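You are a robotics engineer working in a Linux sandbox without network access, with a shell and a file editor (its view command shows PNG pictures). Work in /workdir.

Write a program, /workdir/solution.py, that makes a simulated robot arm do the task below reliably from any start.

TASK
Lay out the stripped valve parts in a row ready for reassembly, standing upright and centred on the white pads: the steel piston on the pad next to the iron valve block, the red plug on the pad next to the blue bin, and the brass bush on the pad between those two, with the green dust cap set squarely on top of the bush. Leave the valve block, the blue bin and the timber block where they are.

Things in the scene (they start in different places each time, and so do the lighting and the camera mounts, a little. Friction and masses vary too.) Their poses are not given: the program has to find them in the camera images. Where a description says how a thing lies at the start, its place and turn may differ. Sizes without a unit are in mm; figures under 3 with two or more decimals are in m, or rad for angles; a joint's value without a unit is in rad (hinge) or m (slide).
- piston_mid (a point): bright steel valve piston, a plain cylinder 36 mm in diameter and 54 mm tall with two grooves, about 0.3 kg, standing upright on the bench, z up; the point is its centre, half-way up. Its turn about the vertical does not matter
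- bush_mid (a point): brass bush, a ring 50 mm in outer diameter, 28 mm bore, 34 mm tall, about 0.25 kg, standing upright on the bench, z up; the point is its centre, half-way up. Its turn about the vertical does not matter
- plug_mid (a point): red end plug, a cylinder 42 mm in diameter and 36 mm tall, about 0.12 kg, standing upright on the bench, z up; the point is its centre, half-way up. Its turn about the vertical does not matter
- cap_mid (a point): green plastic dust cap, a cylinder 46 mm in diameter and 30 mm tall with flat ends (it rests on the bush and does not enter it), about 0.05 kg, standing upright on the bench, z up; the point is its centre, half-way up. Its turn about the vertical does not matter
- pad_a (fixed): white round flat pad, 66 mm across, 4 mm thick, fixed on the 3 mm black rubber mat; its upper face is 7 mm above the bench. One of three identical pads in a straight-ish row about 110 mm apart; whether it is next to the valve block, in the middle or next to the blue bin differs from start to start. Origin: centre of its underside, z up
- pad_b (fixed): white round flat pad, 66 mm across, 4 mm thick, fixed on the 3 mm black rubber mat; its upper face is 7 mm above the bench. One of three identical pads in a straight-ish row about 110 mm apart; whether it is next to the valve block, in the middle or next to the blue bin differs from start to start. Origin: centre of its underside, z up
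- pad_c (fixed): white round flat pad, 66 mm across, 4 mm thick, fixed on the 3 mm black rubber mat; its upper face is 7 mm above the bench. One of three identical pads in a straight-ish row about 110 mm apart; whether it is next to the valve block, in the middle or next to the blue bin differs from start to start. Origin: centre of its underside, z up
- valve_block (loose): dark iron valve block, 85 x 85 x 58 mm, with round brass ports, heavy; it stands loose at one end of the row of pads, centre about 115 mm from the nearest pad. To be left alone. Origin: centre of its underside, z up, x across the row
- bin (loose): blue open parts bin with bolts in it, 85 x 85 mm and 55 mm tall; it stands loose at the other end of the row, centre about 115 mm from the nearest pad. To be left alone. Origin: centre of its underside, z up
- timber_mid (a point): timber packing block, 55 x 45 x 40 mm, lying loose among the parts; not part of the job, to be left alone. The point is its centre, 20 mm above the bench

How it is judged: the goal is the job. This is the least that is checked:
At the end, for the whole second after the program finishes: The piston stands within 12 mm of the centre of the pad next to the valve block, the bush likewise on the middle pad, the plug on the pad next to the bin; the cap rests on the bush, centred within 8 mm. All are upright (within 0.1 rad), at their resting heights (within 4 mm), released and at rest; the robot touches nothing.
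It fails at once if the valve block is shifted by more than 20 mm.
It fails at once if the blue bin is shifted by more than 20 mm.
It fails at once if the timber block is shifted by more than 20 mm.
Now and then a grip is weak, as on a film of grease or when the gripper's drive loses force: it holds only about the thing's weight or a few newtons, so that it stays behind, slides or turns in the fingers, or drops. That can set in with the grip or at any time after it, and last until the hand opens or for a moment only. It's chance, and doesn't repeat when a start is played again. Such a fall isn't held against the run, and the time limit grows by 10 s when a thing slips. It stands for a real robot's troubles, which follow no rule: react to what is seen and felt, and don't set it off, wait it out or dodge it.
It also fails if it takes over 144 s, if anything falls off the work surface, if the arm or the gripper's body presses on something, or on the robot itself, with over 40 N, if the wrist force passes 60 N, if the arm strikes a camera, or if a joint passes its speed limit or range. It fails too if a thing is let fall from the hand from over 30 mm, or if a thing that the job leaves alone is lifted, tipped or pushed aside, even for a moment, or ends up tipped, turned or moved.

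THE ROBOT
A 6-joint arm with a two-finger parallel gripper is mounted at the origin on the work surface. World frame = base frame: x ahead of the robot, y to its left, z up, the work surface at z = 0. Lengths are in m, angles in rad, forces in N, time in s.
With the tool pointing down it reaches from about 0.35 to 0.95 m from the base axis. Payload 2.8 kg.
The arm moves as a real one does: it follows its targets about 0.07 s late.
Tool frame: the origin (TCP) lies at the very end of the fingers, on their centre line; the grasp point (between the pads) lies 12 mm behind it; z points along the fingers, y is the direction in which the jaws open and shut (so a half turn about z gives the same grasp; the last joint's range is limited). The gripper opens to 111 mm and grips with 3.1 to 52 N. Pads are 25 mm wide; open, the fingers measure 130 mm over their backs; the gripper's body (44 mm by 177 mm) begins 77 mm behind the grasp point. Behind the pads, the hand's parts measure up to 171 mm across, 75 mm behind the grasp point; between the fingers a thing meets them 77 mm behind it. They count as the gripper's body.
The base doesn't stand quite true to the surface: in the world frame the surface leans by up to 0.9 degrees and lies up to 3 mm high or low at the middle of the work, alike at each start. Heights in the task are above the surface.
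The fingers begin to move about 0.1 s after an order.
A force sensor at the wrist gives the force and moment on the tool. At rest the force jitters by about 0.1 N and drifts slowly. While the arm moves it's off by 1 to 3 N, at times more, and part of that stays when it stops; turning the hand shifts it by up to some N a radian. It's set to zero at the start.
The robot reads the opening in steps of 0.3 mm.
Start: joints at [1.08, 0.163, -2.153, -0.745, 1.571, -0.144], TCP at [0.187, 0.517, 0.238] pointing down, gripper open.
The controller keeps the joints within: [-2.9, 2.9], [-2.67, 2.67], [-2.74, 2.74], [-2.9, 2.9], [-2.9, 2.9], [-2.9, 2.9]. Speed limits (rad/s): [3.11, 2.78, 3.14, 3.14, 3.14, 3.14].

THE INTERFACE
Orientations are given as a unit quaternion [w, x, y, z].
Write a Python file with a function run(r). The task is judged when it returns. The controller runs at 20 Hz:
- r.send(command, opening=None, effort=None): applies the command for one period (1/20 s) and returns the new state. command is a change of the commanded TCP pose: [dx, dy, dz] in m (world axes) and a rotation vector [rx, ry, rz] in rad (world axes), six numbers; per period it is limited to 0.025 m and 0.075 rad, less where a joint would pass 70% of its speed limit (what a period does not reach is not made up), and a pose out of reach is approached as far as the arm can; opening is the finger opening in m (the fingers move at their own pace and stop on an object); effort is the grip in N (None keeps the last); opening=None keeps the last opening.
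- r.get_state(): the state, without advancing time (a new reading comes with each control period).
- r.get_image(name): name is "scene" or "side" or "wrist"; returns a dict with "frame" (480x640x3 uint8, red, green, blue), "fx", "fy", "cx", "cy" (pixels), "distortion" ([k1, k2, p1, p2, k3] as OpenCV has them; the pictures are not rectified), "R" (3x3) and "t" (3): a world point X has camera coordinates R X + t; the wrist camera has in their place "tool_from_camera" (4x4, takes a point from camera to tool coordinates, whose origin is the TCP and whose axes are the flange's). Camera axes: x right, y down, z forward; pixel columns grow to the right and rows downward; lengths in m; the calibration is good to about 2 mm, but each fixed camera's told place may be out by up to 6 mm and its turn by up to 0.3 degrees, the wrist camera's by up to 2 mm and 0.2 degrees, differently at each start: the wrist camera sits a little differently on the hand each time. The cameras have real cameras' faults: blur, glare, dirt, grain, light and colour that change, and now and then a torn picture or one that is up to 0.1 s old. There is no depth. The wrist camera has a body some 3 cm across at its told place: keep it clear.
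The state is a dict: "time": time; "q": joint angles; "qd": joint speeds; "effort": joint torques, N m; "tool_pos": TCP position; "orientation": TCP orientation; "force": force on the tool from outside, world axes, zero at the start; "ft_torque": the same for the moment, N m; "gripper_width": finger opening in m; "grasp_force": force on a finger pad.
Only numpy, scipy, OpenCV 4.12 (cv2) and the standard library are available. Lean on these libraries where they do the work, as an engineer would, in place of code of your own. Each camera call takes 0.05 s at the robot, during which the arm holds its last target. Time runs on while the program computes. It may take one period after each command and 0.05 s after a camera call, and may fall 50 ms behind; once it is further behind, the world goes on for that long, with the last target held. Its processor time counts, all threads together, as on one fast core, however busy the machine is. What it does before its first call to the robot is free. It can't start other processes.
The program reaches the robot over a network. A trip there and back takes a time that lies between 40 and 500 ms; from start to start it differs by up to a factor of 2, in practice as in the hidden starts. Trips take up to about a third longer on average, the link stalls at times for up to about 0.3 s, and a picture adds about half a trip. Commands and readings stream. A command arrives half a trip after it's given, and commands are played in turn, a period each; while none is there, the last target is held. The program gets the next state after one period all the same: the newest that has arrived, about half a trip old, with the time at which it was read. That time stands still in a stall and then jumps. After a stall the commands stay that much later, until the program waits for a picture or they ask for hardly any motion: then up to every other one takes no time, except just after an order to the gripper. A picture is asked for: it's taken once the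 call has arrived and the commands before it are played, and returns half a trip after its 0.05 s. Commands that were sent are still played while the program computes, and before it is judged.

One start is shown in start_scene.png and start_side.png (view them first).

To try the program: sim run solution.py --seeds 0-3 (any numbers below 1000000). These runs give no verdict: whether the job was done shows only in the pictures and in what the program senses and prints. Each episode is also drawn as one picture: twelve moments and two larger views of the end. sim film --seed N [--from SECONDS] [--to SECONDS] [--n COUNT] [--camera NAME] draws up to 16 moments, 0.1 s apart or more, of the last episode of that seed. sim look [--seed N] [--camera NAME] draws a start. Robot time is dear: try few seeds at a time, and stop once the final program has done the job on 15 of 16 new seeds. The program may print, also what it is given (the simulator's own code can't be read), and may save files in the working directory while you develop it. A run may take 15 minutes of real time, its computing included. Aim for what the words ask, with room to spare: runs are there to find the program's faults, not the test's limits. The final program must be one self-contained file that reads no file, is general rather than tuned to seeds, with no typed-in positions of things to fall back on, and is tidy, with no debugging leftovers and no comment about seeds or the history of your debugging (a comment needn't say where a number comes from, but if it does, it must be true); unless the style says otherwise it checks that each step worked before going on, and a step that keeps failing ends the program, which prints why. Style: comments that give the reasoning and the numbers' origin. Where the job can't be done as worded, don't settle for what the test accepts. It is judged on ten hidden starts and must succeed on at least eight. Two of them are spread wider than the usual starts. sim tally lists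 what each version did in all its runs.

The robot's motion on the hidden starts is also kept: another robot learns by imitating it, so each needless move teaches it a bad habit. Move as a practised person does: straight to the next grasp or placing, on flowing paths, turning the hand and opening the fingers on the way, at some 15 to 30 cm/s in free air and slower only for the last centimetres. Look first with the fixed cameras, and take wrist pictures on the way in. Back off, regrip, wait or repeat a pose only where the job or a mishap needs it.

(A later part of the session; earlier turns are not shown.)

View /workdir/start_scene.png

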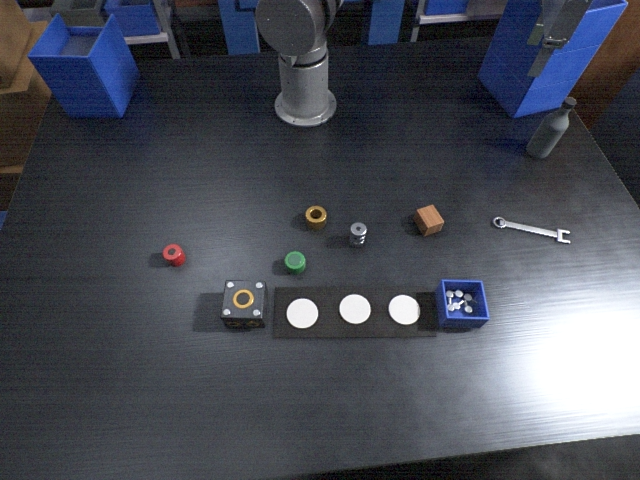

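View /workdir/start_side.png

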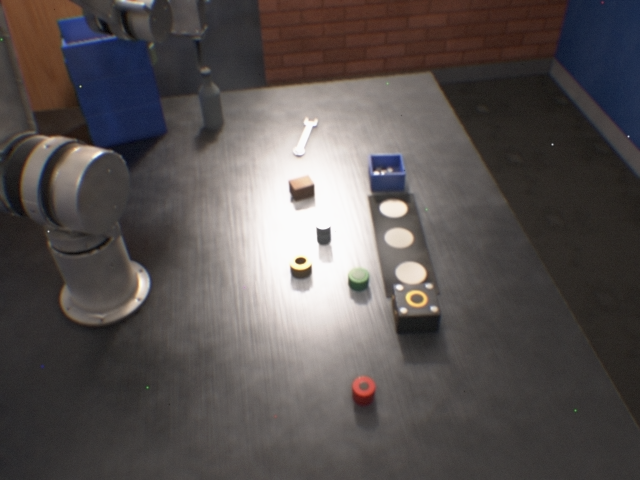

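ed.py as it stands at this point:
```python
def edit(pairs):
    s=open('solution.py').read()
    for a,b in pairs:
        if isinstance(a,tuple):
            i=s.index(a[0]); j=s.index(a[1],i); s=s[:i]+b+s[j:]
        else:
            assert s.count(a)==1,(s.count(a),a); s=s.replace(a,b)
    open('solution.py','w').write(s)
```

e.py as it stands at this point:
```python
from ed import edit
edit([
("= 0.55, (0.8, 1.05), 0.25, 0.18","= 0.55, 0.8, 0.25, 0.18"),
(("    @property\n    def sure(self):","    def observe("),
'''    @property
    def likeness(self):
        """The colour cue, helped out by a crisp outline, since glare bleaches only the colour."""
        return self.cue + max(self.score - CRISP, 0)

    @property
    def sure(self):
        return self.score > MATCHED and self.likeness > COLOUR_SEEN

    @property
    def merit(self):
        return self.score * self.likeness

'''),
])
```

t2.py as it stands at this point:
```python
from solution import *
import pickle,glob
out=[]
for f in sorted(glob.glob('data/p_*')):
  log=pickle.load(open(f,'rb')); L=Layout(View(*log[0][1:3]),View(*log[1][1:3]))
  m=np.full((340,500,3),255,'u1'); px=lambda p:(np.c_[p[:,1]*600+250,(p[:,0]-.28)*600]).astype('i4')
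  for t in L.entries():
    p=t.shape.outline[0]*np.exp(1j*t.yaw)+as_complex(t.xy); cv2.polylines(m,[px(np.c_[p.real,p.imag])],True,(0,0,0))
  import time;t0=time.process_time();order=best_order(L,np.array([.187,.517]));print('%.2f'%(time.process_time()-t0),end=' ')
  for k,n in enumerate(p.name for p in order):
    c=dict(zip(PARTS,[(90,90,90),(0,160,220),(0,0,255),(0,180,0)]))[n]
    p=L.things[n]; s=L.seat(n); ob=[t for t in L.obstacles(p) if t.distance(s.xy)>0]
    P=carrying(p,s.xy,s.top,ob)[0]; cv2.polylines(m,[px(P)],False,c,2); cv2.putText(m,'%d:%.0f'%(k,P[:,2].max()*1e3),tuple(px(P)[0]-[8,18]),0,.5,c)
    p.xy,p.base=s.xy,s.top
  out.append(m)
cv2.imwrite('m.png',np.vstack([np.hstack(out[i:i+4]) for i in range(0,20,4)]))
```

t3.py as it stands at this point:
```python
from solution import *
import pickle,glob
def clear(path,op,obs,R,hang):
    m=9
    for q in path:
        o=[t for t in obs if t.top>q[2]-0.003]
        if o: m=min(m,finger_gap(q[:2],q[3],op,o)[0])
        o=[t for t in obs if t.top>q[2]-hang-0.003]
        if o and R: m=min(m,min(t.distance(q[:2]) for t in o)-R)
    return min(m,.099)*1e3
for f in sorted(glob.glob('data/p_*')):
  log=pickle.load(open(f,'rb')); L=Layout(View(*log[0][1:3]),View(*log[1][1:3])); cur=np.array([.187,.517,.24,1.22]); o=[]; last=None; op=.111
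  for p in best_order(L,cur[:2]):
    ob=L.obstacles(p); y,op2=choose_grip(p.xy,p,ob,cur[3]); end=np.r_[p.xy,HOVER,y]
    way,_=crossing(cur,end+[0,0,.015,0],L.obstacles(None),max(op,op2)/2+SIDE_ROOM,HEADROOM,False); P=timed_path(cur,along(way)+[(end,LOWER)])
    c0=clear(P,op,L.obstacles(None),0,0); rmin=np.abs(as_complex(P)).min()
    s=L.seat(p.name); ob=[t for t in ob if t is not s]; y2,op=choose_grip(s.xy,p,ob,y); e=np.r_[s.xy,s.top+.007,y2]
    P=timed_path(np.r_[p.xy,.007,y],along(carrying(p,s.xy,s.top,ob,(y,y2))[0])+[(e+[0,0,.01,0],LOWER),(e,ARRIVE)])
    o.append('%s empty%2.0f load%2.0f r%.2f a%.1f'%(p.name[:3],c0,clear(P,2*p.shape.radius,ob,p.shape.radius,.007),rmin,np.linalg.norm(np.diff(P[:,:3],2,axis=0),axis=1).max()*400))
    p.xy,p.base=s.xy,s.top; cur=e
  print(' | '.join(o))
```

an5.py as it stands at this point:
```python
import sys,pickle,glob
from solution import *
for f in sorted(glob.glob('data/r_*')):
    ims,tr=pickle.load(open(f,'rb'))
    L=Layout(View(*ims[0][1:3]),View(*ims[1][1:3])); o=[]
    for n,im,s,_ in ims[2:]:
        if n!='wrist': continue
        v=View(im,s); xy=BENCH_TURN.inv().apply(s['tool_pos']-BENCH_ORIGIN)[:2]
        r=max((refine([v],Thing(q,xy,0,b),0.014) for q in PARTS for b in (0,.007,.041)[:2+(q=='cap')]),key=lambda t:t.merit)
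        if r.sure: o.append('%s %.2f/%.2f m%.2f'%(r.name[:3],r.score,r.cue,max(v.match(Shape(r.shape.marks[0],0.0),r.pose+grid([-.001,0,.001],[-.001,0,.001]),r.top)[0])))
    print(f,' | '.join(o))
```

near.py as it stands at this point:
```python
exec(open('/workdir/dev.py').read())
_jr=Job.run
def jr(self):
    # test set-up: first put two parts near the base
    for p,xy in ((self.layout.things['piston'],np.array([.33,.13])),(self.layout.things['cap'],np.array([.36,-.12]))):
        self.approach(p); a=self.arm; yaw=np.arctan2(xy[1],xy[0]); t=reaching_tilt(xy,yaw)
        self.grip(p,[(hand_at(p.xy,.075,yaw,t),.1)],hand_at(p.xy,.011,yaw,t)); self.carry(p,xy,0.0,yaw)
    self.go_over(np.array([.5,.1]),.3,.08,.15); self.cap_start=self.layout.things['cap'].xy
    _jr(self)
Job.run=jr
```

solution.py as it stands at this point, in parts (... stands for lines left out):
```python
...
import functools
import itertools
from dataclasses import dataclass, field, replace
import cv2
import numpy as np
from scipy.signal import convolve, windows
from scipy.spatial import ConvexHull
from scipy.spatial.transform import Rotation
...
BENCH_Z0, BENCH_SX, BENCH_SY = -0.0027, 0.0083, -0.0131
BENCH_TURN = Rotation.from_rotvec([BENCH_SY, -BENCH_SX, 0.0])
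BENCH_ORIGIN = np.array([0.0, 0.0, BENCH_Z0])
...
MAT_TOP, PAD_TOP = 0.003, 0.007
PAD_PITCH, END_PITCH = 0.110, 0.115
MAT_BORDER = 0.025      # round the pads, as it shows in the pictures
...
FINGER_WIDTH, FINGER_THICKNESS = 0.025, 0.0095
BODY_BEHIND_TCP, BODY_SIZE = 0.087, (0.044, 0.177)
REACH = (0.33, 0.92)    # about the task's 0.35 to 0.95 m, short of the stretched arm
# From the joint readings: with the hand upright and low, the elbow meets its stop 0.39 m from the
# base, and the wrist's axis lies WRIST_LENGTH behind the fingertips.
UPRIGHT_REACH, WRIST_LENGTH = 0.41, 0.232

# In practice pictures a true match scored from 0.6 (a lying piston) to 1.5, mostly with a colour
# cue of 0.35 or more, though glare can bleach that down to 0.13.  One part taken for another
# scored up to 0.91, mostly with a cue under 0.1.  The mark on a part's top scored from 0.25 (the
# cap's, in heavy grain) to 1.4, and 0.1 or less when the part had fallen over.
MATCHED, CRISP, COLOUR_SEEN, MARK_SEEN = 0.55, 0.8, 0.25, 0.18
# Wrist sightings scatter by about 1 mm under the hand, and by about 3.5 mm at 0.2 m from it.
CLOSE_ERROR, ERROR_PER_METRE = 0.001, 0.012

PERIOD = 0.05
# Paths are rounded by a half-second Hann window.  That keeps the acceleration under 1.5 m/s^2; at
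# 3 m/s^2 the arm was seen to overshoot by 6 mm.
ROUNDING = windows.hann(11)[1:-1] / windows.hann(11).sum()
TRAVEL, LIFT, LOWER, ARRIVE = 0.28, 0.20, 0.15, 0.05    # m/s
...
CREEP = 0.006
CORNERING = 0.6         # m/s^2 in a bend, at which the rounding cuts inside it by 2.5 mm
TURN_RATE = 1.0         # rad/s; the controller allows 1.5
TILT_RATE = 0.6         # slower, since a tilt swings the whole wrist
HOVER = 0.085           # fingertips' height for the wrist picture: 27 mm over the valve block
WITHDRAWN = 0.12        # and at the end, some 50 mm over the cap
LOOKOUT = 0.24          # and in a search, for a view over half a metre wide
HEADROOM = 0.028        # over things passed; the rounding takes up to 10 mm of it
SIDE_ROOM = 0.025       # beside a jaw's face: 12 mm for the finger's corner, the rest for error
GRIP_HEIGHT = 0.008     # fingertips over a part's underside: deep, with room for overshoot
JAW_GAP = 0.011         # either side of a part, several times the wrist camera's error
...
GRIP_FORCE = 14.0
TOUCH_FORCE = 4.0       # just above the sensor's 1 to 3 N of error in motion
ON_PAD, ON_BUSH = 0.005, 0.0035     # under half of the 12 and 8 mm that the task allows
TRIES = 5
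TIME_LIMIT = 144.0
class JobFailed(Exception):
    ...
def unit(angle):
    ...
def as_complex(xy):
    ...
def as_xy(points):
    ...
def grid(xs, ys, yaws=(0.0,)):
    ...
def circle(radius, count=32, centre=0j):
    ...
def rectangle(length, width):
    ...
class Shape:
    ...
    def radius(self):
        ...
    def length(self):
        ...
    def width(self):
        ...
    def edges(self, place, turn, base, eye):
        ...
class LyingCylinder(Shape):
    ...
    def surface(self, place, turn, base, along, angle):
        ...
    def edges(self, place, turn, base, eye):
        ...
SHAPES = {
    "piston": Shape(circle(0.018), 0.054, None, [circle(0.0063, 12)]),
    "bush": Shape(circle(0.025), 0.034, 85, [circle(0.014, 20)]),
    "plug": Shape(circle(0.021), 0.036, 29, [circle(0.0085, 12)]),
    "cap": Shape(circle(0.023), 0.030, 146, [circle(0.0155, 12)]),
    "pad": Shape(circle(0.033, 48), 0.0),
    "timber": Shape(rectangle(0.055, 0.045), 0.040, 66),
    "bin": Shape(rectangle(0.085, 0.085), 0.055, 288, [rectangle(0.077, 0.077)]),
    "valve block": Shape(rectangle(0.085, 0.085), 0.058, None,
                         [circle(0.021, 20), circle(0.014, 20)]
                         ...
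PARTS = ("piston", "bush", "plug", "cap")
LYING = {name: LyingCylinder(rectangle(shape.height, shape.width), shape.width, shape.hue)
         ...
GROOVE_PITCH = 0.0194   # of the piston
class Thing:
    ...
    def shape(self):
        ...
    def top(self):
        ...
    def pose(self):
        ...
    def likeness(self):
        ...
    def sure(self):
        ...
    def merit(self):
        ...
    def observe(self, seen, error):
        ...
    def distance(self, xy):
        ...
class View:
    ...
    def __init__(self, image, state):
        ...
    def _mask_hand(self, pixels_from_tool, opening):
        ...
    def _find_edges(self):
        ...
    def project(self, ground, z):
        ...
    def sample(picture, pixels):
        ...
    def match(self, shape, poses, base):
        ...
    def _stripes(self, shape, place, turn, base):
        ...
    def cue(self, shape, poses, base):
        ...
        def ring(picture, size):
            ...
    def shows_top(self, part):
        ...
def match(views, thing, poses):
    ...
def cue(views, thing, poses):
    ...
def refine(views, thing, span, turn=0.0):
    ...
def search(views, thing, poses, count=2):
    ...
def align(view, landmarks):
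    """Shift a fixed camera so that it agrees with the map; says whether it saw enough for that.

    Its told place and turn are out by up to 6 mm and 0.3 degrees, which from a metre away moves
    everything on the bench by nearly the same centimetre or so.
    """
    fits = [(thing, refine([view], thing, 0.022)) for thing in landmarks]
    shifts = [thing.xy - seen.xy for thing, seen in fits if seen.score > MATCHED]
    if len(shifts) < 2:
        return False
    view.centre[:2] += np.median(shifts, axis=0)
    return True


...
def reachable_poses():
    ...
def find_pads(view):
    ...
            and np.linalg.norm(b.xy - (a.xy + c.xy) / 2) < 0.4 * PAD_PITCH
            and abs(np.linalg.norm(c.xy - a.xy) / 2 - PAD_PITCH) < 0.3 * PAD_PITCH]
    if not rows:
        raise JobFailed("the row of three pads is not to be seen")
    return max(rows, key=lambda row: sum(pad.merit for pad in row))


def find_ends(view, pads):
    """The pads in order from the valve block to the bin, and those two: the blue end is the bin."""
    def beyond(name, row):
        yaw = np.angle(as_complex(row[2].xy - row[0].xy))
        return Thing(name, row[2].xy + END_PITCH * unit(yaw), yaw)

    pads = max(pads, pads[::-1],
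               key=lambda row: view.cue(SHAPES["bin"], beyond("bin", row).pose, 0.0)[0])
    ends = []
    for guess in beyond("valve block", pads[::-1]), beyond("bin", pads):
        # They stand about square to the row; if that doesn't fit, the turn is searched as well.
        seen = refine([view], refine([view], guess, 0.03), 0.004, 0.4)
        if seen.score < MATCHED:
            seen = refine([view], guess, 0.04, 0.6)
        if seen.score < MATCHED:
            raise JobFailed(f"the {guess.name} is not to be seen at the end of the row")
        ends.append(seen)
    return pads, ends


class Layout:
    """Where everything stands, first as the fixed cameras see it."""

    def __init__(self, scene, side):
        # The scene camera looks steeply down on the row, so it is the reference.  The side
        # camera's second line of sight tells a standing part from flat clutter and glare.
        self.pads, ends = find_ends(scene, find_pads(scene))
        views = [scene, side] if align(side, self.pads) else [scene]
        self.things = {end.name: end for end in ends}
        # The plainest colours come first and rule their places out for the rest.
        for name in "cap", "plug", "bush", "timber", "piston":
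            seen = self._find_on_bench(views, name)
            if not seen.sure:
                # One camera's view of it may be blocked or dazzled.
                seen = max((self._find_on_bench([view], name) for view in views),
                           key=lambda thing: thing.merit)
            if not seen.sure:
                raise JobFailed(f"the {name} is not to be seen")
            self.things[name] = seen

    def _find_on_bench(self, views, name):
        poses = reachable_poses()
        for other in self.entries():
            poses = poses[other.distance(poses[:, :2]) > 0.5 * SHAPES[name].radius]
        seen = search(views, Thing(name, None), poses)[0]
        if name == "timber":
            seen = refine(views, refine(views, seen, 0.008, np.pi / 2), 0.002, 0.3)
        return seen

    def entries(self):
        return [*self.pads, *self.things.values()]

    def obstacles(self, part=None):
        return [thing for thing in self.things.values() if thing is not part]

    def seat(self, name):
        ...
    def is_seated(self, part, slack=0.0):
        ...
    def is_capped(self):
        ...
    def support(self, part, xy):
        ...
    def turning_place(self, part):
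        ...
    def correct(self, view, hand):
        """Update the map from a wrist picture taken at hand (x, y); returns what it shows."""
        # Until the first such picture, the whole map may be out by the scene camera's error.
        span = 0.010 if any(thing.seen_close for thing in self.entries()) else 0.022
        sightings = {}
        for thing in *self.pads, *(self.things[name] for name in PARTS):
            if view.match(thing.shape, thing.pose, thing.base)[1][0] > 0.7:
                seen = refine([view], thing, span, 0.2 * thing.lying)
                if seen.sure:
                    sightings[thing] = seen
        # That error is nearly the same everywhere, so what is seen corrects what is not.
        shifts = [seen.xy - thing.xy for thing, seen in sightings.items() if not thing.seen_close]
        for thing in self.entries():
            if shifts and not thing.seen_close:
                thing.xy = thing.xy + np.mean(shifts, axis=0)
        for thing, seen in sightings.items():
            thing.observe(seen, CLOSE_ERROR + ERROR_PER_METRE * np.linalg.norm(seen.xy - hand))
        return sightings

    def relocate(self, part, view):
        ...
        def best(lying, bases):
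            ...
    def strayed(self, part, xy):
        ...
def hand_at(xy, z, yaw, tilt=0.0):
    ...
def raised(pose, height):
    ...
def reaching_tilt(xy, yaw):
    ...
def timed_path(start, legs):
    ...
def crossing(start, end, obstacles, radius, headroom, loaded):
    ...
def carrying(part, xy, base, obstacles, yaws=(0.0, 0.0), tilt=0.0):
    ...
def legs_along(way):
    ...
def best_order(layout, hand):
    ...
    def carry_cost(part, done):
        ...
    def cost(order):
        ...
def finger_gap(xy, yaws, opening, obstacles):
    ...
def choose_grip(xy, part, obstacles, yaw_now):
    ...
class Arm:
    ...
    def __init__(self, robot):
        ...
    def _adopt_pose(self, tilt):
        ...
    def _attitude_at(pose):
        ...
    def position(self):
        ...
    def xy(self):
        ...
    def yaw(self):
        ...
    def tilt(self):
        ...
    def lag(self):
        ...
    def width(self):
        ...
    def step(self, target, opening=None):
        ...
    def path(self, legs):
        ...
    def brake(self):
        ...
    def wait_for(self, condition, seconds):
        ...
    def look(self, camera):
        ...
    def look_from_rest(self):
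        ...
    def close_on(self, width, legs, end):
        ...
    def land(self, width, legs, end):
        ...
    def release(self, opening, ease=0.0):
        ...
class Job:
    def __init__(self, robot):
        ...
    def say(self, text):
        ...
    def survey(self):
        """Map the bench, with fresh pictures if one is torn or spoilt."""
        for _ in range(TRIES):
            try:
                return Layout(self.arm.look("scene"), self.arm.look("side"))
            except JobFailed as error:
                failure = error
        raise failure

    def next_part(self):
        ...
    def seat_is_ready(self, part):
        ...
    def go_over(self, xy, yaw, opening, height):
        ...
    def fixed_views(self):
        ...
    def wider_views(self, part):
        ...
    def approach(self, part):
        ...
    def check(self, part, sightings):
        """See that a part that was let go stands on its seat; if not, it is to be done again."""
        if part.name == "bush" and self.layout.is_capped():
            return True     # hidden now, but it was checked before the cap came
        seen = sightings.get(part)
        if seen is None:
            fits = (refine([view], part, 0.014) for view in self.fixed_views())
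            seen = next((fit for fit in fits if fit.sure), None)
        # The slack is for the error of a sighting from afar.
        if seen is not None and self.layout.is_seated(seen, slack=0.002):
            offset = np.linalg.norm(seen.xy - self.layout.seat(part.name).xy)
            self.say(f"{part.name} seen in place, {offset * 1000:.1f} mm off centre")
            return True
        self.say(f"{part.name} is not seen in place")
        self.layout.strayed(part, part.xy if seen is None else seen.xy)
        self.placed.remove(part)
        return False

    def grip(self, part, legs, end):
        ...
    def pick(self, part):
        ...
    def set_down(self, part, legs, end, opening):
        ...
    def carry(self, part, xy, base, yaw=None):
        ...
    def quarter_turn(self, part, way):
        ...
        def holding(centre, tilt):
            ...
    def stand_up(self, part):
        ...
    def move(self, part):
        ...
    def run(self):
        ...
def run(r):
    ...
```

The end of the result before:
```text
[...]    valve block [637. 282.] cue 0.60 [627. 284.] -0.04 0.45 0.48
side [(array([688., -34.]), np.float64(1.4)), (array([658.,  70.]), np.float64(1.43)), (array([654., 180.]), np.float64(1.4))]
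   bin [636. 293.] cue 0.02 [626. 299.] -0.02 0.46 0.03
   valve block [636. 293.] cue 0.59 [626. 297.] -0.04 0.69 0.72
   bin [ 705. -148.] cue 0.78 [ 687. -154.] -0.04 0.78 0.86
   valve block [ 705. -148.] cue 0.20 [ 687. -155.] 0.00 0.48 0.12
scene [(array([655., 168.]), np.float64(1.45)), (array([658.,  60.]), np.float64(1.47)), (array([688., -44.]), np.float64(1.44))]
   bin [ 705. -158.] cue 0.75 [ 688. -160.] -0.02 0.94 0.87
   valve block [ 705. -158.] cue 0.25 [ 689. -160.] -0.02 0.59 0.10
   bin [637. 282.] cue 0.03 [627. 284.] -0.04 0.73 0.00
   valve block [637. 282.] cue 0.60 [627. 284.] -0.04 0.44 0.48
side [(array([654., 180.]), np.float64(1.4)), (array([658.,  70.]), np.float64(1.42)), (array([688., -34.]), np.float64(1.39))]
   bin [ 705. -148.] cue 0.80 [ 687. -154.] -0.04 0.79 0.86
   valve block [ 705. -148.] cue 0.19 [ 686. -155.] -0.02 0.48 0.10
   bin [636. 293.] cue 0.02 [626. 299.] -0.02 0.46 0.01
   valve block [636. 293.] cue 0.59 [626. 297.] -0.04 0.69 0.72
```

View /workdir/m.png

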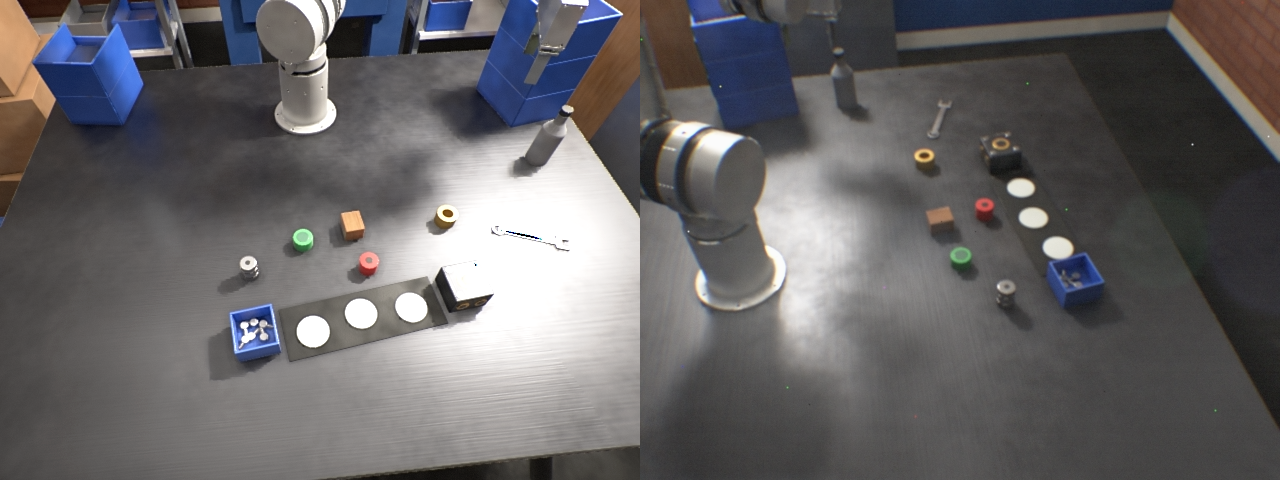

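```bash
cd /workdir && cp solution.py v15.py && cat > e.py <<'E'
from ed import edit
edit([
(("def find_ends(view, pads):","    def entries(self):"),
'''def beyond(name, row):
    """Where a thing is to be expected past the last pad of the row."""
    yaw = np.angle(as_complex(row[2].xy - row[0].xy))
    return Thing(name, row[2].xy + END_PITCH * unit(yaw), yaw)


class Layout:
    """Where everything stands, first as the fixed cameras see it."""

    def __init__(self, reference, second):
        # A second line of sight tells a standing thing from flat clutter and glare.
        pads = find_pads(reference)
        views = [reference, second] if align(second, pads) else [reference]
        # The pads are kept in order from the valve block to the bin, which is the blue end.
        self.pads = max(pads, pads[::-1],
                        key=lambda row: cue(views, beyond("bin", row), beyond("bin", row).pose)[0])
        self.things = {}
        # The plainest colours come first and rule their places out for the rest.
        for name in "bin", "valve block", "cap", "plug", "bush", "timber", "piston":
            find = self._find_at_end if name in ("bin", "valve block") else self._find_on_bench
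            seen = find(views, name)
            if not seen.sure:
                # One camera's view of it may be blocked or dazzled.
                seen = max((find([view], name) for view in views), key=lambda thing: thing.merit)
            if not seen.sure:
                raise JobFailed(f"the {name} is not to be seen")
            self.things[name] = seen

    def _find_at_end(self, views, name):
        guess = beyond(name, self.pads if name == "bin" else self.pads[::-1])
        # It stands about square to the row; if that doesn't fit, the turn is searched as well.
        seen = refine(views, refine(views, guess, 0.03), 0.004, 0.4)
        return seen if seen.sure else refine(views, guess, 0.04, 0.6)

    def _find_on_bench(self, views, name):
        poses = reachable_poses()
        for other in self.entries():
            poses = poses[other.distance(poses[:, :2]) > 0.5 * SHAPES[name].radius]
        seen = search(views, Thing(name, None), poses)[0]
        if name == "timber":
            seen = refine(views, refine(views, seen, 0.008, np.pi / 2), 0.002, 0.3)
        return seen

'''),
(('''        """Map the bench, with fresh pictures if''',"        raise failure"),
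'''        """Map the bench, with fresh pictures if one is torn or spoilt."""
        # The scene camera looks more steeply down, so it is the first choice for the reference.
        for cameras in [("scene", "side"), ("side", "scene")] * 3:
            try:
                return Layout(*map(self.arm.look, cameras))
            except JobFailed as error:
                failure = error
'''),
("the whole map may be out by the scene camera's error.","the whole map may be out by a fixed camera's error."),
])
E
python e.py; awk 'length>100' solution.py; sed -n '/def survey/,/def next_part/p' solution.py
cat > t2.py <<'E'
import pickle,glob,time,v15
from solution import *
from multiprocessing import Pool
def one(f):
    cv2.setNumThreads(1)
    log=pickle.load(open(f,'rb'))
    if '/r_' in f: log=log[0]
    V=lambda k,m=View:m(*log[k][1:3])
    out=f[5:].ljust(18)
    t=time.process_time(); A=Layout(V(0),V(1)); out+='%.2fs '%(time.process_time()-t)
    out+=' '.join('%s %.2f/%.2f'%(n[:3],A.things[n].score,A.things[n].cue) for n in('bin','valve block'))
    try:
        O=v15.Layout(V(0,v15.View),V(1,v15.View))
        out+=' old %.1fmm %.2frad'%(max(np.linalg.norm(O.things[n].xy-A.things[n].xy) for n in A.things)*1e3,max(abs(O.things[n].yaw-A.things[n].yaw) for n in ('bin','valve block')))
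    except v15.JobFailed: out+=' old failed'
    try:
        B=Layout(V(1),V(0)); d=np.array([a.xy-b.xy for a,b in zip(A.entries(),B.entries())])
        out+=' side-ref shift %.1f spread %.1f'%(np.linalg.norm(d.mean(0))*1e3,np.linalg.norm(d-d.mean(0),axis=1).max()*1e3)
    except JobFailed as e: out+=' side-ref '+str(e)
    return out
if __name__=='__main__': print('\n'.join(Pool(4).map(one,sorted(glob.glob('data/[pr]_*')))))
E
python t2.py
```

```text
    def survey(self):
        """Map the bench, with fresh pictures if one is torn or spoilt."""
        # The scene camera looks more steeply down, so it is the first choice for the reference.
        for cameras in [("scene", "side"), ("side", "scene")] * 3:
            try:
                return Layout(*map(self.arm.look, cameras))
            except JobFailed as error:
                failure = error
        raise failure

    def next_part(self):
p_100254004.pkl   0.97s bin 0.86/0.75 val 0.67/0.60 old 0.3mm 0.01rad side-ref shift 3.9 spread 0.5
p_100335157.pkl   0.89s bin 0.91/0.69 val 0.95/0.85 old 0.6mm 0.01rad side-ref shift 5.9 spread 0.6
p_102013524.pkl   0.90s bin 0.85/0.78 val 0.83/0.81 old 0.9mm 0.04rad side-ref shift 11.9 spread 0.4
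p_103091667.pkl   0.96s bin 0.83/0.77 val 0.87/0.60 old 1.0mm 0.00rad side-ref shift 2.9 spread 0.9
p_108474528.pkl   0.89s bin 0.80/0.87 val 0.63/0.48 old 0.6mm 0.01rad side-ref shift 7.5 spread 0.4
p_108822422.pkl   0.90s bin 0.82/0.84 val 0.63/0.53 old 0.8mm 0.00rad side-ref shift 8.4 spread 0.7
p_113495061.pkl   0.97s bin 0.84/0.69 val 0.94/0.81 old 1.1mm 0.00rad side-ref shift 1.4 spread 1.1
p_114539312.pkl   0.88s bin 0.88/0.73 val 0.87/0.82 old 1.5mm 0.01rad side-ref shift 8.8 spread 1.0
p_127487284.pkl   0.85s bin 0.81/0.61 val 0.86/0.76 old 0.8mm 0.00rad side-ref shift 4.3 spread 0.2
p_68258020.pkl    0.91s bin 0.83/0.71 val 0.86/0.77 old 0.3mm 0.00rad side-ref shift 3.6 spread 0.6
p_69807761.pkl    0.87s bin 0.88/0.67 val 0.98/0.87 old 0.6mm 0.01rad side-ref shift 12.2 spread 0.5
p_73169505.pkl    0.92s bin 0.89/0.65 val 0.90/0.81 old 0.9mm 0.00rad side-ref shift 6.0 spread 0.8
p_74757857.pkl    0.87s bin 0.86/0.76 val 0.93/0.82 old 1.3mm 0.01rad side-ref shift 3.9 spread 2.5
p_82893856.pkl    0.86s bin 0.81/0.72 val 0.90/0.85 old 0.8mm 0.01rad side-ref shift 8.9 spread 0.5
p_85761370.pkl    0.87s bin 0.87/0.73 val 0.91/0.81 old 0.9mm 0.00rad side-ref shift 1.7 spread 1.6
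p_88657305.pkl    0.88s bin 0.77/0.45 val 0.80/0.77 old 0.5mm 0.01rad side-ref shift 6.9 spread 0.9
p_89016127.pkl    0.83s bin 0.88/0.89 val 0.82/0.79 old 1.1mm 0.01rad side-ref shift 3.6 spread 0.7
p_92140451.pkl    0.95s bin 0.90/0.74 val 0.96/0.78 old 0.7mm 0.01rad side-ref shift 8.3 spread 0.8
p_94227463.pkl    0.87s bin 0.87/0.80 val 0.90/0.75 old 2.1mm 0.01rad side-ref shift 6.4 spread 0.9
p_98297424.pkl    0.90s bin 0.76/0.79 val 0.89/0.81 old 0.8mm 0.00rad side-ref shift 7.1 spread 0.5
r_100254004.pkl   0.94s bin 0.87/0.75 val 0.67/0.60 old 0.3mm 0.01rad side-ref shift 3.9 spread 0.5
r_100335157.pkl   0.89s bin 0.91/0.70 val 0.95/0.85 old 0.7mm 0.01rad side-ref shift 5.9 spread 0.7
r_102013524.pkl   0.87s bin 0.85/0.78 val 0.82/0.81 old 0.9mm 0.01rad side-ref shift 12.0 spread 0.4
r_103091667.pkl   0.95s bin 0.83/0.76 val 0.87/0.59 old 1.2mm 0.01rad side-ref shift 3.0 spread 0.7
r_108474528.pkl   0.86s bin 0.80/0.87 val 0.63/0.48 old 0.6mm 0.01rad side-ref shift 7.5 spread 0.4
r_108822422.pkl   0.88s bin 0.81/0.84 val 0.63/0.53 old 0.8mm 0.00rad side-ref shift 8.4 spread 0.7
r_111429038.pkl   2.25s bin 0.84/0.86 val 0.69/0.72 old failed side-ref shift 10.6 spread 0.7
r_113495061.pkl   1.00s bin 0.84/0.69 val 0.94/0.81 old 1.1mm 0.00rad side-ref shift 1.4 spread 1.0
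r_114539312.pkl   0.92s bin 0.88/0.73 val 0.87/0.82 old 1.5mm 0.01rad side-ref shift 8.8 spread 1.0
r_127487284.pkl   0.92s bin 0.82/0.59 val 0.87/0.77 old 0.7mm 0.00rad side-ref shift 4.2 spread 0.2
r_68258020.pkl    0.92s bin 0.84/0.72 val 0.86/0.77 old 0.3mm 0.00rad side-ref shift 3.6 spread 0.6
r_69807761.pkl    0.91s bin 0.88/0.67 val 0.99/0.87 old 0.6mm 0.01rad side-ref shift 12.2 spread 0.6
r_73169505.pkl    0.89s bin 0.88/0.65 val 0.91/0.81 old 0.9mm 0.00rad side-ref shift 6.3 spread 0.7
r_74757857.pkl    0.94s bin 0.86/0.76 val 0.93/0.82 old 1.3mm 0.01rad side-ref shift 3.9 spread 2.6
r_82893856.pkl    0.86s bin 0.80/0.72 val 0.89/0.84 old 0.8mm 0.00rad side-ref shift 9.0 spread 0.5
r_85761370.pkl    0.92s bin 0.87/0.72 val 0.91/0.81 old 0.9mm 0.00rad side-ref shift 1.7 spread 1.6
r_88657305.pkl    1.00s bin 0.77/0.45 val 0.80/0.77 old 0.5mm 0.01rad side-ref shift 6.9 spread 0.9
r_89016127.pkl    0.87s bin 0.88/0.89 val 0.82/0.79 old 1.0mm 0.01rad side-ref shift 3.6 spread 0.7
r_92140451.pkl    0.88s bin 0.90/0.74 val 0.96/0.78 old 0.7mm 0.01rad side-ref shift 8.3 spread 0.8
r_94227463.pkl    0.97s bin 0.86/0.80 val 0.90/0.76 old 2.1mm 0.01rad side-ref shift 6.4 spread 0.9
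r_97805438.pkl    0.80s bin 0.83/0.68 val 0.85/0.84 old 1.3mm 0.03rad side-ref shift 19.6 spread 1.8
r_98297424.pkl    0.81s bin 0.76/0.79 val 0.90/0.81 old 0.8mm 0.00rad side-ref shift 7.0 spread 0.5
r_98994579.pkl    0.99s bin 0.87/0.77 val 0.96/0.83 old 2.5mm 0.01rad side-ref shift 9.5 spread 1.6
```

```bash
cd /workdir && sed -i 's/refine(\[view\], thing, 0.022)) for thing in landmarks/refine([view], thing, 0.028)) for thing in landmarks/' solution.py && grep -n "0.028)) for" solution.py && cat > dev2.py <<'E'
exec(open('/workdir/dev.py').read())
_check=Job.check
def check(s,part,S):
    seen=S.get(part)
    if seen is not None: print('chk',part.name,'dist %.2f'%np.linalg.norm(seen.xy-s.arm.xy),'off',((seen.xy-s.layout.seat(part.name).xy)*1e3).round(1),'%.2f %.2f'%(seen.score,seen.cue))
    else: print('chk',part.name,'unseen')
    return _check(s,part,S)
Job.check=check
E
sim run dev2.py --seeds 303,314 2>&1 | cut -c1-140
```

```text
435:    fits = [(thing, refine([view], thing, 0.028)) for thing in landmarks]
seed 303: ran (28.02 s, 1.12 s of it while the program computed)
  peaks (forces smoothed over 0.04 s; joint_speed as a share of its limit): {'wrist_N': 10.92, 'joint_speed': 0.25}
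  printed:
    data/r_111429038.pkl
      7.5 s  bush set down, felt, -0.0 mm from the expected height
    chk bush unseen
     10.0 s  bush seen in place, 1.9 mm off centre
     13.3 s  cap set down, felt, -0.0 mm from the expected height
    chk cap dist 0.12 off [2.1 1.2] 0.97 0.92
     15.1 s  cap seen in place, 2.4 mm off centre
     18.5 s  plug set down, felt, -0.1 mm from the expected height
    chk plug unseen
     21.0 s  plug seen in place, 1.3 mm off centre
     25.1 s  piston set down, felt, -0.0 mm from the expected height
    chk piston dist 0.00 off [1.9 0.7] 0.72 0.87
     26.7 s  piston seen in place, 2.0 mm off centre
     26.7 s  done
seed 314: ran (31.74 s, 0.41 s of it while the program computed)
  peaks (forces smoothed over 0.04 s; joint_speed as a share of its limit): {'wrist_N': 18.84, 'joint_speed': 0.43}
  printed:
    data/r_169203876.pkl
      7.4 s  piston set down, felt, -0.0 mm from the expected height
    chk piston unseen
     10.2 s  piston seen in place, 1.7 mm off centre
     13.6 s  bush set down, felt, +2.3 mm from the expected height
    chk bush dist 0.13 off [-0.4 -3. ] 0.77 0.61
     15.5 s  bush seen in place, 3.0 mm off centre
     18.6 s  cap set down, felt, -0.1 mm from the expected height
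    chk cap unseen
     21.1 s  cap is not seen in place
    chk piston dist 0.11 off [ 1.9 -2.2] 1.03 0.67
     22.9 s  piston seen in place, 2.9 mm off centre
    chk bush unseen
     22.9 s  cap is found to be in place
     28.7 s  plug set down, unfelt, -3.2 mm from the expected height
    chk plug dist 0.00 off [1.2 1.7] 0.93 0.87
     30.3 s  plug seen in place, 2.1 mm off centre
     30.3 s  done
seed 303 drawn, picture: /workdir/pics/film_103_303.png
seed 314 drawn, picture: /workdir/pics/film_103_314.png
2 run
```

```bash
cd /workdir && cat > an12.py <<'E'
import pickle
from solution import *
np.set_printoptions(precision=1,suppress=True)
ims,tr=pickle.load(open('data/r_169203876.pkl','rb'))
L=Layout(View(*ims[0][1:3]),View(*ims[1][1:3]))
S=[i for i in ims if 20<i[2]['time']<21.2]
cv2.imwrite('m.png',np.hstack([i[1]['frame'] for i in S])[...,::-1])
cap=Thing('cap',L.pads[1].xy,base=0.041)
for n,im,s,_ in S:
    v=View(im,s)
    a=n!='wrist' and align(v,L.pads)
    r=refine([v],cap,0.014); print(n,s['time'],a,[round(refine([v],p,0.01).score,2) for p in L.pads],(r.xy-cap.xy)*1e3,r.score,r.cue,v.match(cap.shape,cap.pose,cap.base)[1])
E
python an12.py
```

View /workdir/m.png

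```text
wrist 20.6917 False [np.float64(1.39), np.float64(0.01), np.float64(0.0)] [-15.6 -14.3] 9.94316509839935e-11 0.0 [0.]
scene 20.9167 True [np.float64(1.17), np.float64(1.02), np.float64(1.02)] [-0.5 -1.7] 0.6789309373542444 0.056734304094699484 [1.]
side 21.1333 True [np.float64(0.97), np.float64(0.66), np.float64(1.25)] [5.2 2. ] 0.6026160857256722 0.572016130760559 [1.]
```

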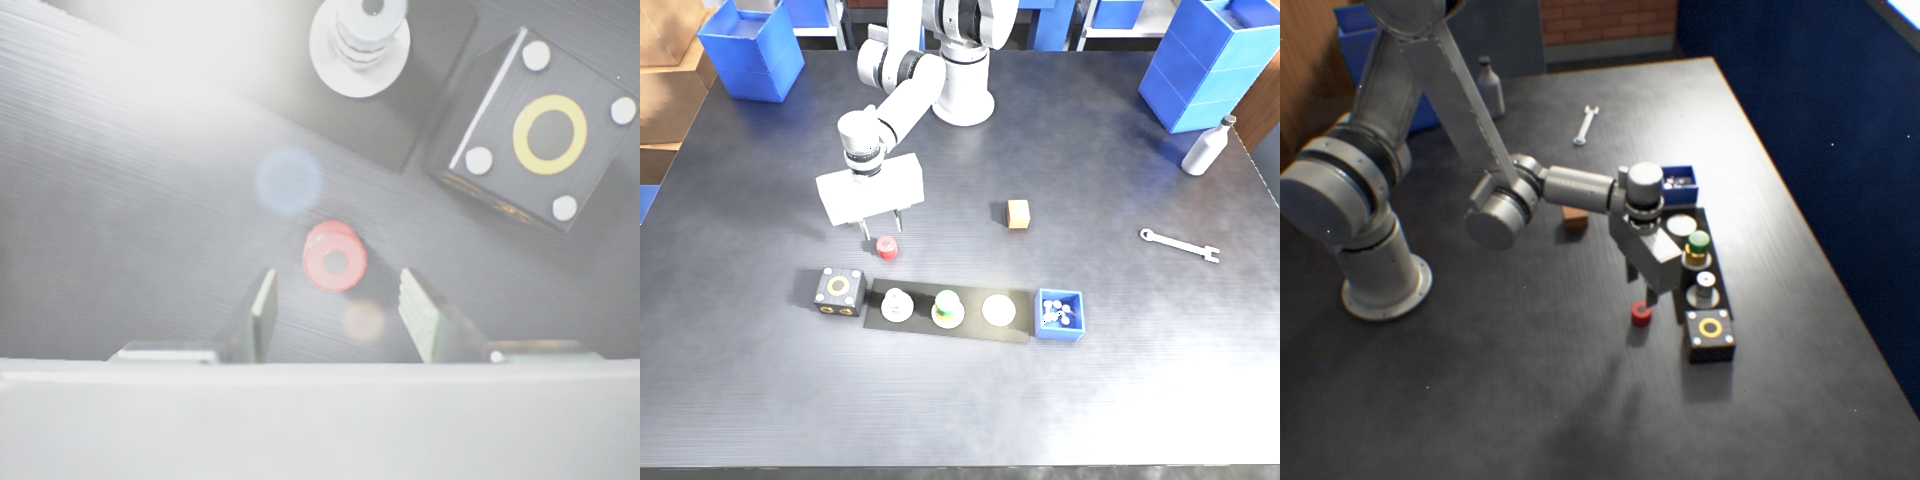

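```bash
cd /workdir && sed -i 's/is_seated(seen, slack=0.002)/is_seated(seen, slack=0.003)/' solution.py && cat > surv.py <<'E'
import pickle
exec(open('/workdir/solution.py').read())
def run(r):
    log=[(n,r.get_image(n),r.get_state()) for n in ('scene','side')]
    pickle.dump(log,open('data/s_%d.pkl'%int(log[0][1]['frame'].sum()),'wb'))
E
for s in 400-407 408-415 416-423; do sim run surv.py --seeds $s | tail -1; done
cat > t3.py <<'E'
import pickle,glob,time
from solution import *
from multiprocessing import Pool
def one(f):
    cv2.setNumThreads(1)
    log=pickle.load(open(f,'rb')); im=log[0][1]
    v=View(*log[0][1:3]); t=time.process_time()
    pic=cv2.undistort(im['frame'],np.array([[im["fx"],0,im["cx"]],[0,im["fy"],im["cy"]],[0,0,1]]),np.asarray(im['distortion'],float))
    try: A=Layout(v,View(*log[1][1:3]))
    except JobFailed as e: return f+str(e),pic[150:400,120:540]
    for e in A.entries():
        for p in v.project(as_complex(e.xy)+e.shape.outline[0]*np.exp(1j*e.yaw),e.top): cv2.circle(pic,(round(p.real),round(p.imag)),0,(255,0,255))
        p=v.project(as_complex(e.xy),e.top); cv2.putText(pic,e.name[:2],(int(p.real)+10,int(p.imag)-10),0,.45,(255,0,255))
    return '%.2fs '%(time.process_time()-t)+' '.join('%s %.2f/%.2f'%(n[:3],x.score,x.cue) for n,x in A.things.items()),pic[150:400,120:540]
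if __name__=='__main__':
    R=Pool(4).map(one,sorted(glob.glob('data/s_*'))); print('\n'.join(r[0] for r in R))
    cv2.imwrite('m.png',np.vstack([np.hstack([r[1] for r in R[i:i+4]]) for i in range(0,len(R),4)])[...,::-1])
E
python t3.py
```

View /workdir/m.png

```text
8 run
8 run
8 run
0.83s bin 0.86/0.80 val 0.86/0.73 cap 0.99/0.86 plu 1.01/0.82 bus 1.05/0.70 tim 0.98/0.54 pis 1.09/0.73
0.82s bin 0.83/0.87 val 0.82/0.79 cap 0.90/0.77 plu 0.96/0.75 bus 1.15/0.78 tim 0.84/0.78 pis 1.04/0.80
0.88s bin 0.77/0.78 val 0.97/0.82 cap 0.93/0.87 plu 1.17/0.97 bus 0.76/0.51 tim 0.90/0.61 pis 0.82/0.84
0.95s bin 0.75/0.61 val 0.82/0.78 cap 0.97/0.69 plu 0.76/0.48 bus 0.96/0.78 tim 0.93/0.45 pis 0.56/0.70
0.85s bin 0.83/0.73 val 0.86/0.81 cap 0.90/0.81 plu 1.11/0.95 bus 1.07/0.88 tim 1.00/0.84 pis 0.95/0.93
0.82s bin 0.77/0.72 val 0.92/0.74 cap 0.83/0.66 plu 1.13/0.96 bus 1.11/0.84 tim 0.96/0.63 pis 1.02/0.81
0.83s bin 0.89/0.84 val 0.90/0.85 cap 0.87/0.79 plu 1.16/0.97 bus 0.95/0.72 tim 0.98/0.74 pis 0.94/0.71
0.72s bin 0.80/0.80 val 0.80/0.77 cap 0.93/0.88 plu 1.10/0.94 bus 1.06/0.89 tim 0.84/0.74 pis 0.98/0.89
0.77s bin 0.91/0.54 val 1.03/0.85 cap 0.90/0.60 plu 0.96/0.81 bus 1.15/0.89 tim 0.87/0.63 pis 1.00/0.90
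0.82s bin 0.79/0.81 val 0.78/0.84 cap 0.83/0.85 plu 1.15/0.97 bus 1.10/0.89 tim 0.89/0.80 pis 1.02/0.84
0.82s bin 0.82/0.87 val 0.95/0.82 cap 0.93/0.94 plu 1.10/0.98 bus 1.09/0.94 tim 0.90/0.86 pis 0.79/0.80
0.87s bin 0.86/0.80 val 0.78/0.79 cap 0.79/0.80 plu 1.01/0.85 bus 1.10/0.92 tim 0.93/0.85 pis 0.97/0.90
0.80s bin 0.74/0.67 val 0.82/0.77 cap 0.91/0.81 plu 1.06/0.84 bus 1.08/0.79 tim 0.81/0.73 pis 0.83/0.83
0.70s bin 0.90/0.58 val 0.88/0.80 cap 0.97/0.92 plu 1.17/0.98 bus 1.15/0.91 tim 0.95/0.88 pis 0.87/0.84
0.86s bin 0.86/0.80 val 0.85/0.80 cap 0.92/0.89 plu 1.08/0.94 bus 1.06/0.64 tim 0.97/0.83 pis 0.95/0.85
0.92s bin 0.83/0.66 val 0.90/0.73 cap 0.88/0.83 plu 1.08/0.96 bus 1.05/0.84 tim 0.90/0.82 pis 0.85/0.83
0.81s bin 0.92/0.81 val 0.87/0.71 cap 0.97/0.86 plu 1.07/0.94 bus 1.09/0.92 tim 1.00/0.81 pis 1.02/0.75
0.79s bin 0.76/0.76 val 0.84/0.82 cap 0.88/0.64 plu 1.12/0.90 bus 0.98/0.77 tim 0.91/0.63 pis 0.83/0.91
0.79s bin 0.87/0.64 val 0.94/0.88 cap 0.92/0.91 plu 1.07/0.93 bus 1.09/0.87 tim 0.93/0.82 pis 0.98/0.78
0.78s bin 0.82/0.69 val 0.75/0.75 cap 0.90/0.81 plu 1.15/0.93 bus 1.04/0.74 tim 0.85/0.36 pis 0.87/0.86
0.80s bin 0.84/0.68 val 0.91/0.78 cap 1.02/0.86 plu 1.10/0.81 bus 1.04/0.91 tim 0.93/0.77 pis 1.02/0.87
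0.81s bin 0.82/0.79 val 0.88/0.81 cap 1.00/0.90 plu 1.05/0.94 bus 1.00/0.86 tim 0.92/0.74 pis 1.03/0.89
0.79s bin 0.81/0.63 val 0.73/0.84 cap 0.98/0.82 plu 1.06/0.97 bus 1.07/0.81 tim 0.91/0.85 pis 0.92/0.74
0.78s bin 0.85/0.81 val 0.92/0.73 cap 0.91/0.81 plu 1.17/0.96 bus 1.06/0.81 tim 0.94/0.68 pis 0.93/0.86
```

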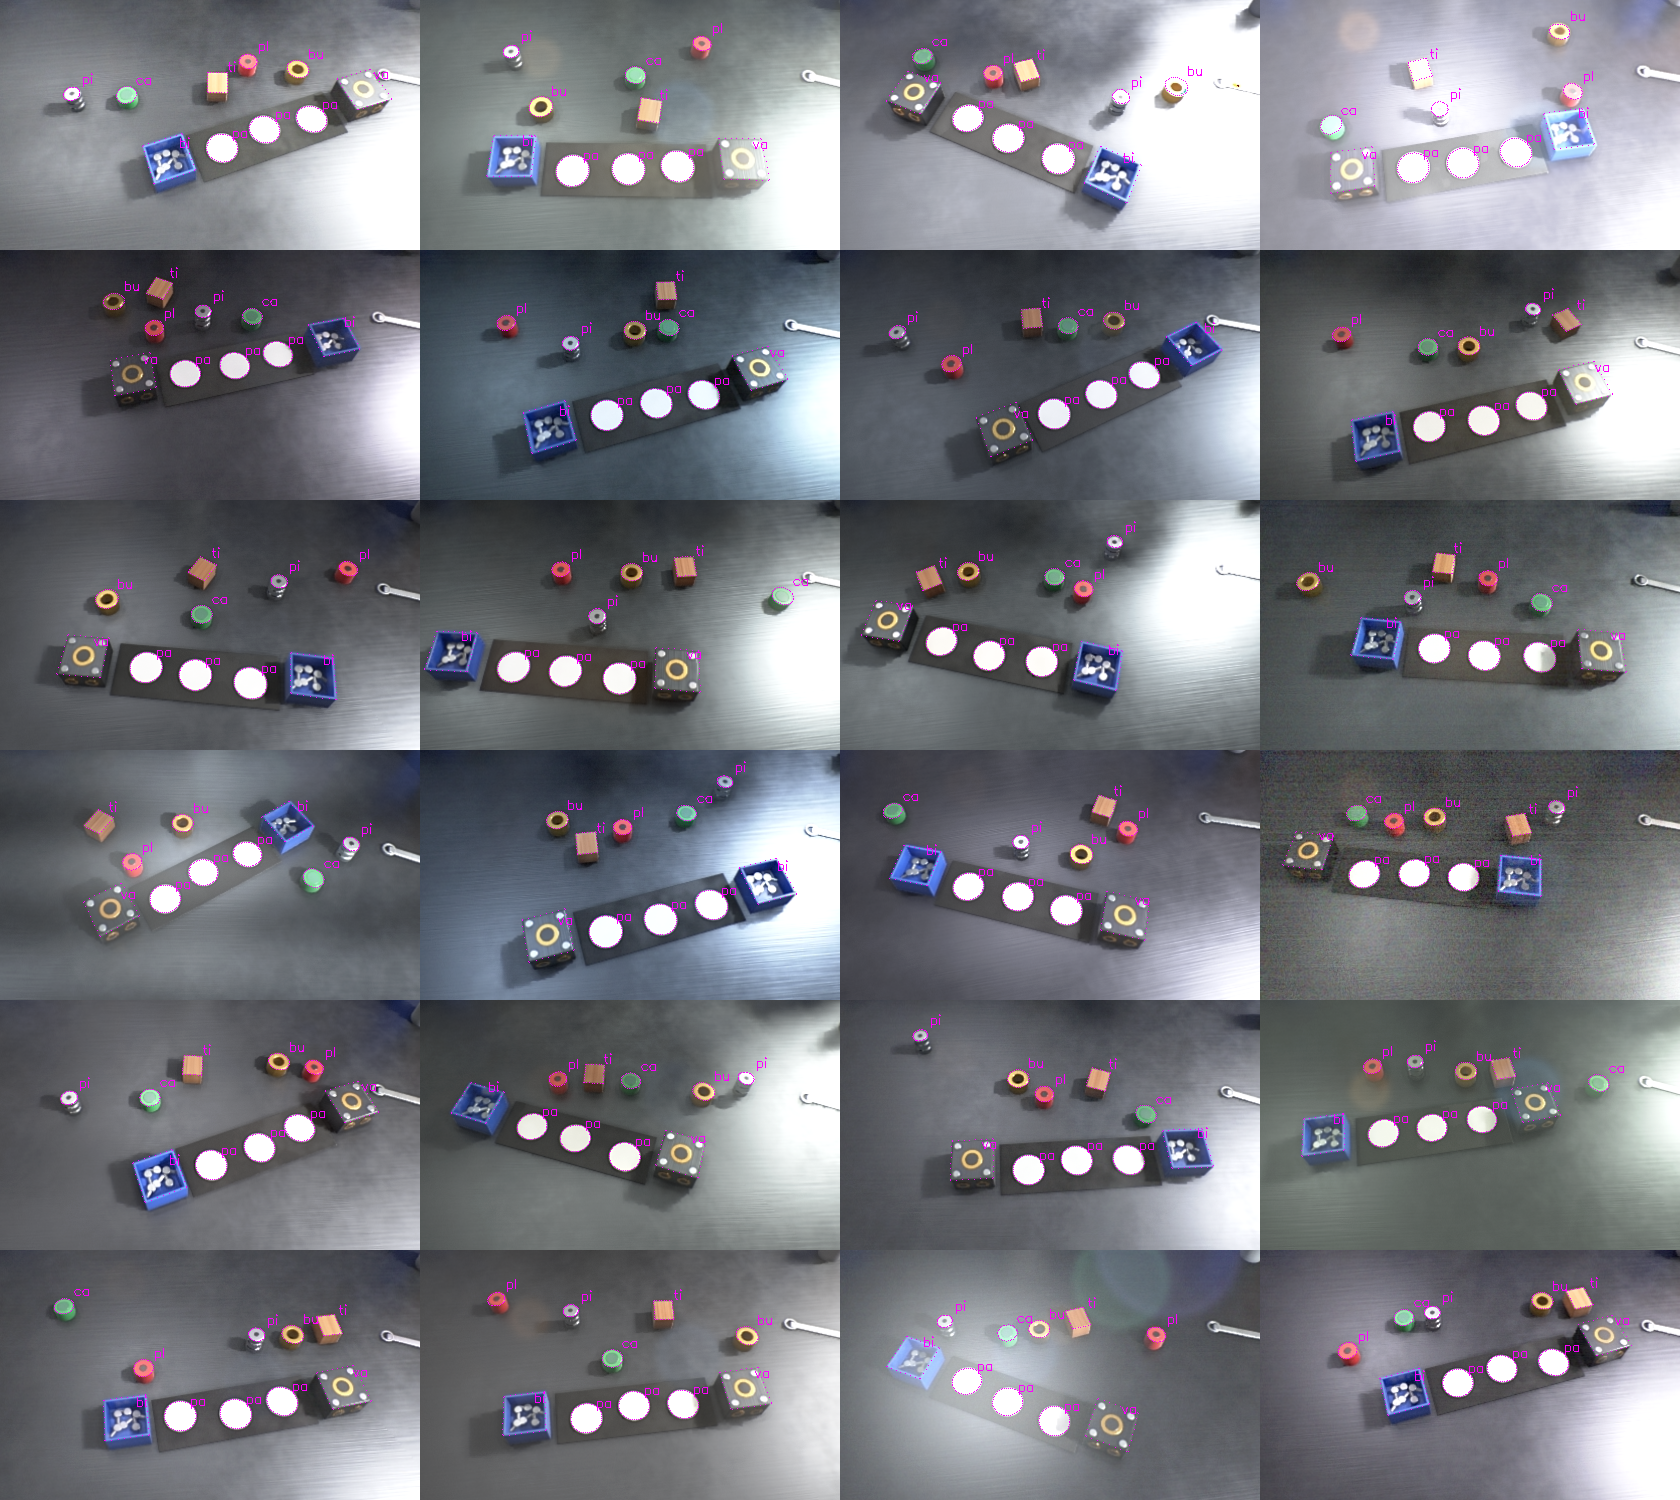

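```bash
cd /workdir && cat > e.py <<'E'
from ed import edit
edit([
(("# In practice pictures a true match scored","MATCHED, CRISP"),
'''# In practice pictures a true match mostly scored from 0.6 (a lying piston) to 1.5, with a colour
# cue of 0.35 or more; glare lowers both, the cue by far the more.  One part taken for another
# scored up to 0.91, mostly with a cue under 0.1.  The mark on a part's top scored from 0.25 (the
# cap's, in heavy grain) to 1.4, and 0.1 or less when the part had fallen over.
'''),
])
E
python e.py; awk 'length>100' solution.py; python -m pyflakes solution.py 2>&1 | head; (sim run solution.py --seeds 500-507; sim run solution.py --seeds 508-515) > c.log 2>&1; grep -vE "printed:|drawn|felt, [-+]0\.[0-9] mm|place, [0-3]\.[0-9] mm" c.log | sed 's/(forces smoothed.*limit)//' | cut -c1-150; grep drawn c.log
```

```text
seed 500: ran (30.62 s, 0.91 s of it while the program computed)
  peaks : {'wrist_N': 13.07, 'joint_speed': 0.25}
     14.5 s  bush set down, felt, +1.7 mm from the expected height
     29.3 s  done
seed 501: ran (31.15 s, 0.38 s of it while the program computed)
  peaks : {'wrist_N': 26.41, 'joint_speed': 0.29}
      5.7 s  piston slipped out of the fingers
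     12.6 s  piston seen in place, 4.2 mm off centre
     15.5 s  bush set down, felt, +2.4 mm from the expected height
     29.8 s  done
seed 502: ran (33.52 s, 0.42 s of it while the program computed)
  peaks : {'wrist_N': 16.76, 'joint_speed': 0.27}
     12.8 s  bush slipped out of the fingers
     32.1 s  plug seen in place, 4.6 mm off centre
     32.1 s  done
seed 503: ran (26.31 s, 0.45 s of it while the program computed)
  peaks : {'wrist_N': 10.97, 'joint_speed': 0.27}
     25.0 s  done
seed 504: ran (30.64 s, 0.44 s of it while the program computed)
  peaks : {'wrist_N': 13.12, 'joint_speed': 0.33}
     12.4 s  bush set down, felt, +2.3 mm from the expected height
     15.4 s  bush seen in place, 4.1 mm off centre
     27.9 s  cap set down, unfelt, -3.4 mm from the expected height
     29.3 s  done
seed 505: ran (26.52 s, 0.4 s of it while the program computed)
  peaks : {'wrist_N': 13.36, 'joint_speed': 0.28}
     14.2 s  bush seen in place, 4.8 mm off centre
     17.5 s  piston set down, felt, +1.8 mm from the expected height
     25.2 s  done
seed 506: ran (26.23 s, 6.06 s of it while the program computed)
  peaks : {'wrist_N': 11.61, 'joint_speed': 0.24}
    Stopped: the wrist camera can't get a fix on the piston.
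seed 507: ran (26.72 s, 0.42 s of it while the program computed)
  peaks : {'wrist_N': 14.23, 'joint_speed': 0.26}
     25.4 s  done
8 run
seed 508: ran (27.65 s, 0.62 s of it while the program computed)
  peaks : {'wrist_N': 10.29, 'joint_speed': 0.3}
     10.0 s  piston seen in place, 4.4 mm off centre
     21.1 s  plug seen in place, 5.0 mm off centre
     26.3 s  done
seed 509: ran (27.16 s, 0.53 s of it while the program computed)
  peaks : {'wrist_N': 12.82, 'joint_speed': 0.32}
     16.9 s  piston set down, felt, +1.7 mm from the expected height
     25.8 s  done
seed 510: ran (26.96 s, 0.57 s of it while the program computed)
  peaks : {'wrist_N': 27.62, 'joint_speed': 0.28}
      7.3 s  bush set down, felt, +5.7 mm from the expected height
     18.2 s  cap set down, felt, +5.5 mm from the expected height
     25.6 s  done
seed 511: ran (30.52 s, 0.5 s of it while the program computed)
  peaks : {'wrist_N': 15.75, 'joint_speed': 0.26}
     17.6 s  piston seen in place, 4.4 mm off centre
     29.2 s  done
seed 512: ran (27.36 s, 0.51 s of it while the program computed)
  peaks : {'wrist_N': 11.79, 'joint_speed': 0.27}
     14.3 s  cap seen in place, 5.1 mm off centre
     20.4 s  piston seen in place, 7.9 mm off centre
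     26.0 s  done
seed 513: ran (26.65 s, 0.47 s of it while the program computed)
  peaks : {'wrist_N': 13.48, 'joint_speed': 0.25}
     25.3 s  done
seed 514: ran (28.65 s, 0.39 s of it while the program computed)
  peaks : {'wrist_N': 17.04, 'joint_speed': 0.32}
     27.3 s  done
seed 515: ran (27.32 s, 0.42 s of it while the program computed)
  peaks : {'wrist_N': 12.93, 'joint_speed': 0.3}
     26.0 s  done
8 run
seed 500 drawn, picture: /workdir/pics/film_135_500.png
seed 501 drawn, picture: /workdir/pics/film_135_501.png
seed 502 drawn, picture: /workdir/pics/film_135_502.png
seed 503 drawn, picture: /workdir/pics/film_135_503.png
seed 504 drawn, picture: /workdir/pics/film_135_504.png
seed 505 drawn, picture: /workdir/pics/film_135_505.png
seed 506 drawn, picture: /workdir/pics/film_135_506.png
seed 507 drawn, picture: /workdir/pics/film_135_507.png
seed 508 drawn, picture: /workdir/pics/film_143_508.png
seed 509 drawn, picture: /workdir/pics/film_143_509.png
seed 510 drawn, picture: /workdir/pics/film_143_510.png
seed 511 drawn, picture: /workdir/pics/film_143_511.png
seed 512 drawn, picture: /workdir/pics/film_143_512.png
seed 513 drawn, picture: /workdir/pics/film_143_513.png
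seed 514 drawn, picture: /workdir/pics/film_143_514.png
seed 515 drawn, picture: /workdir/pics/film_143_515.png
```

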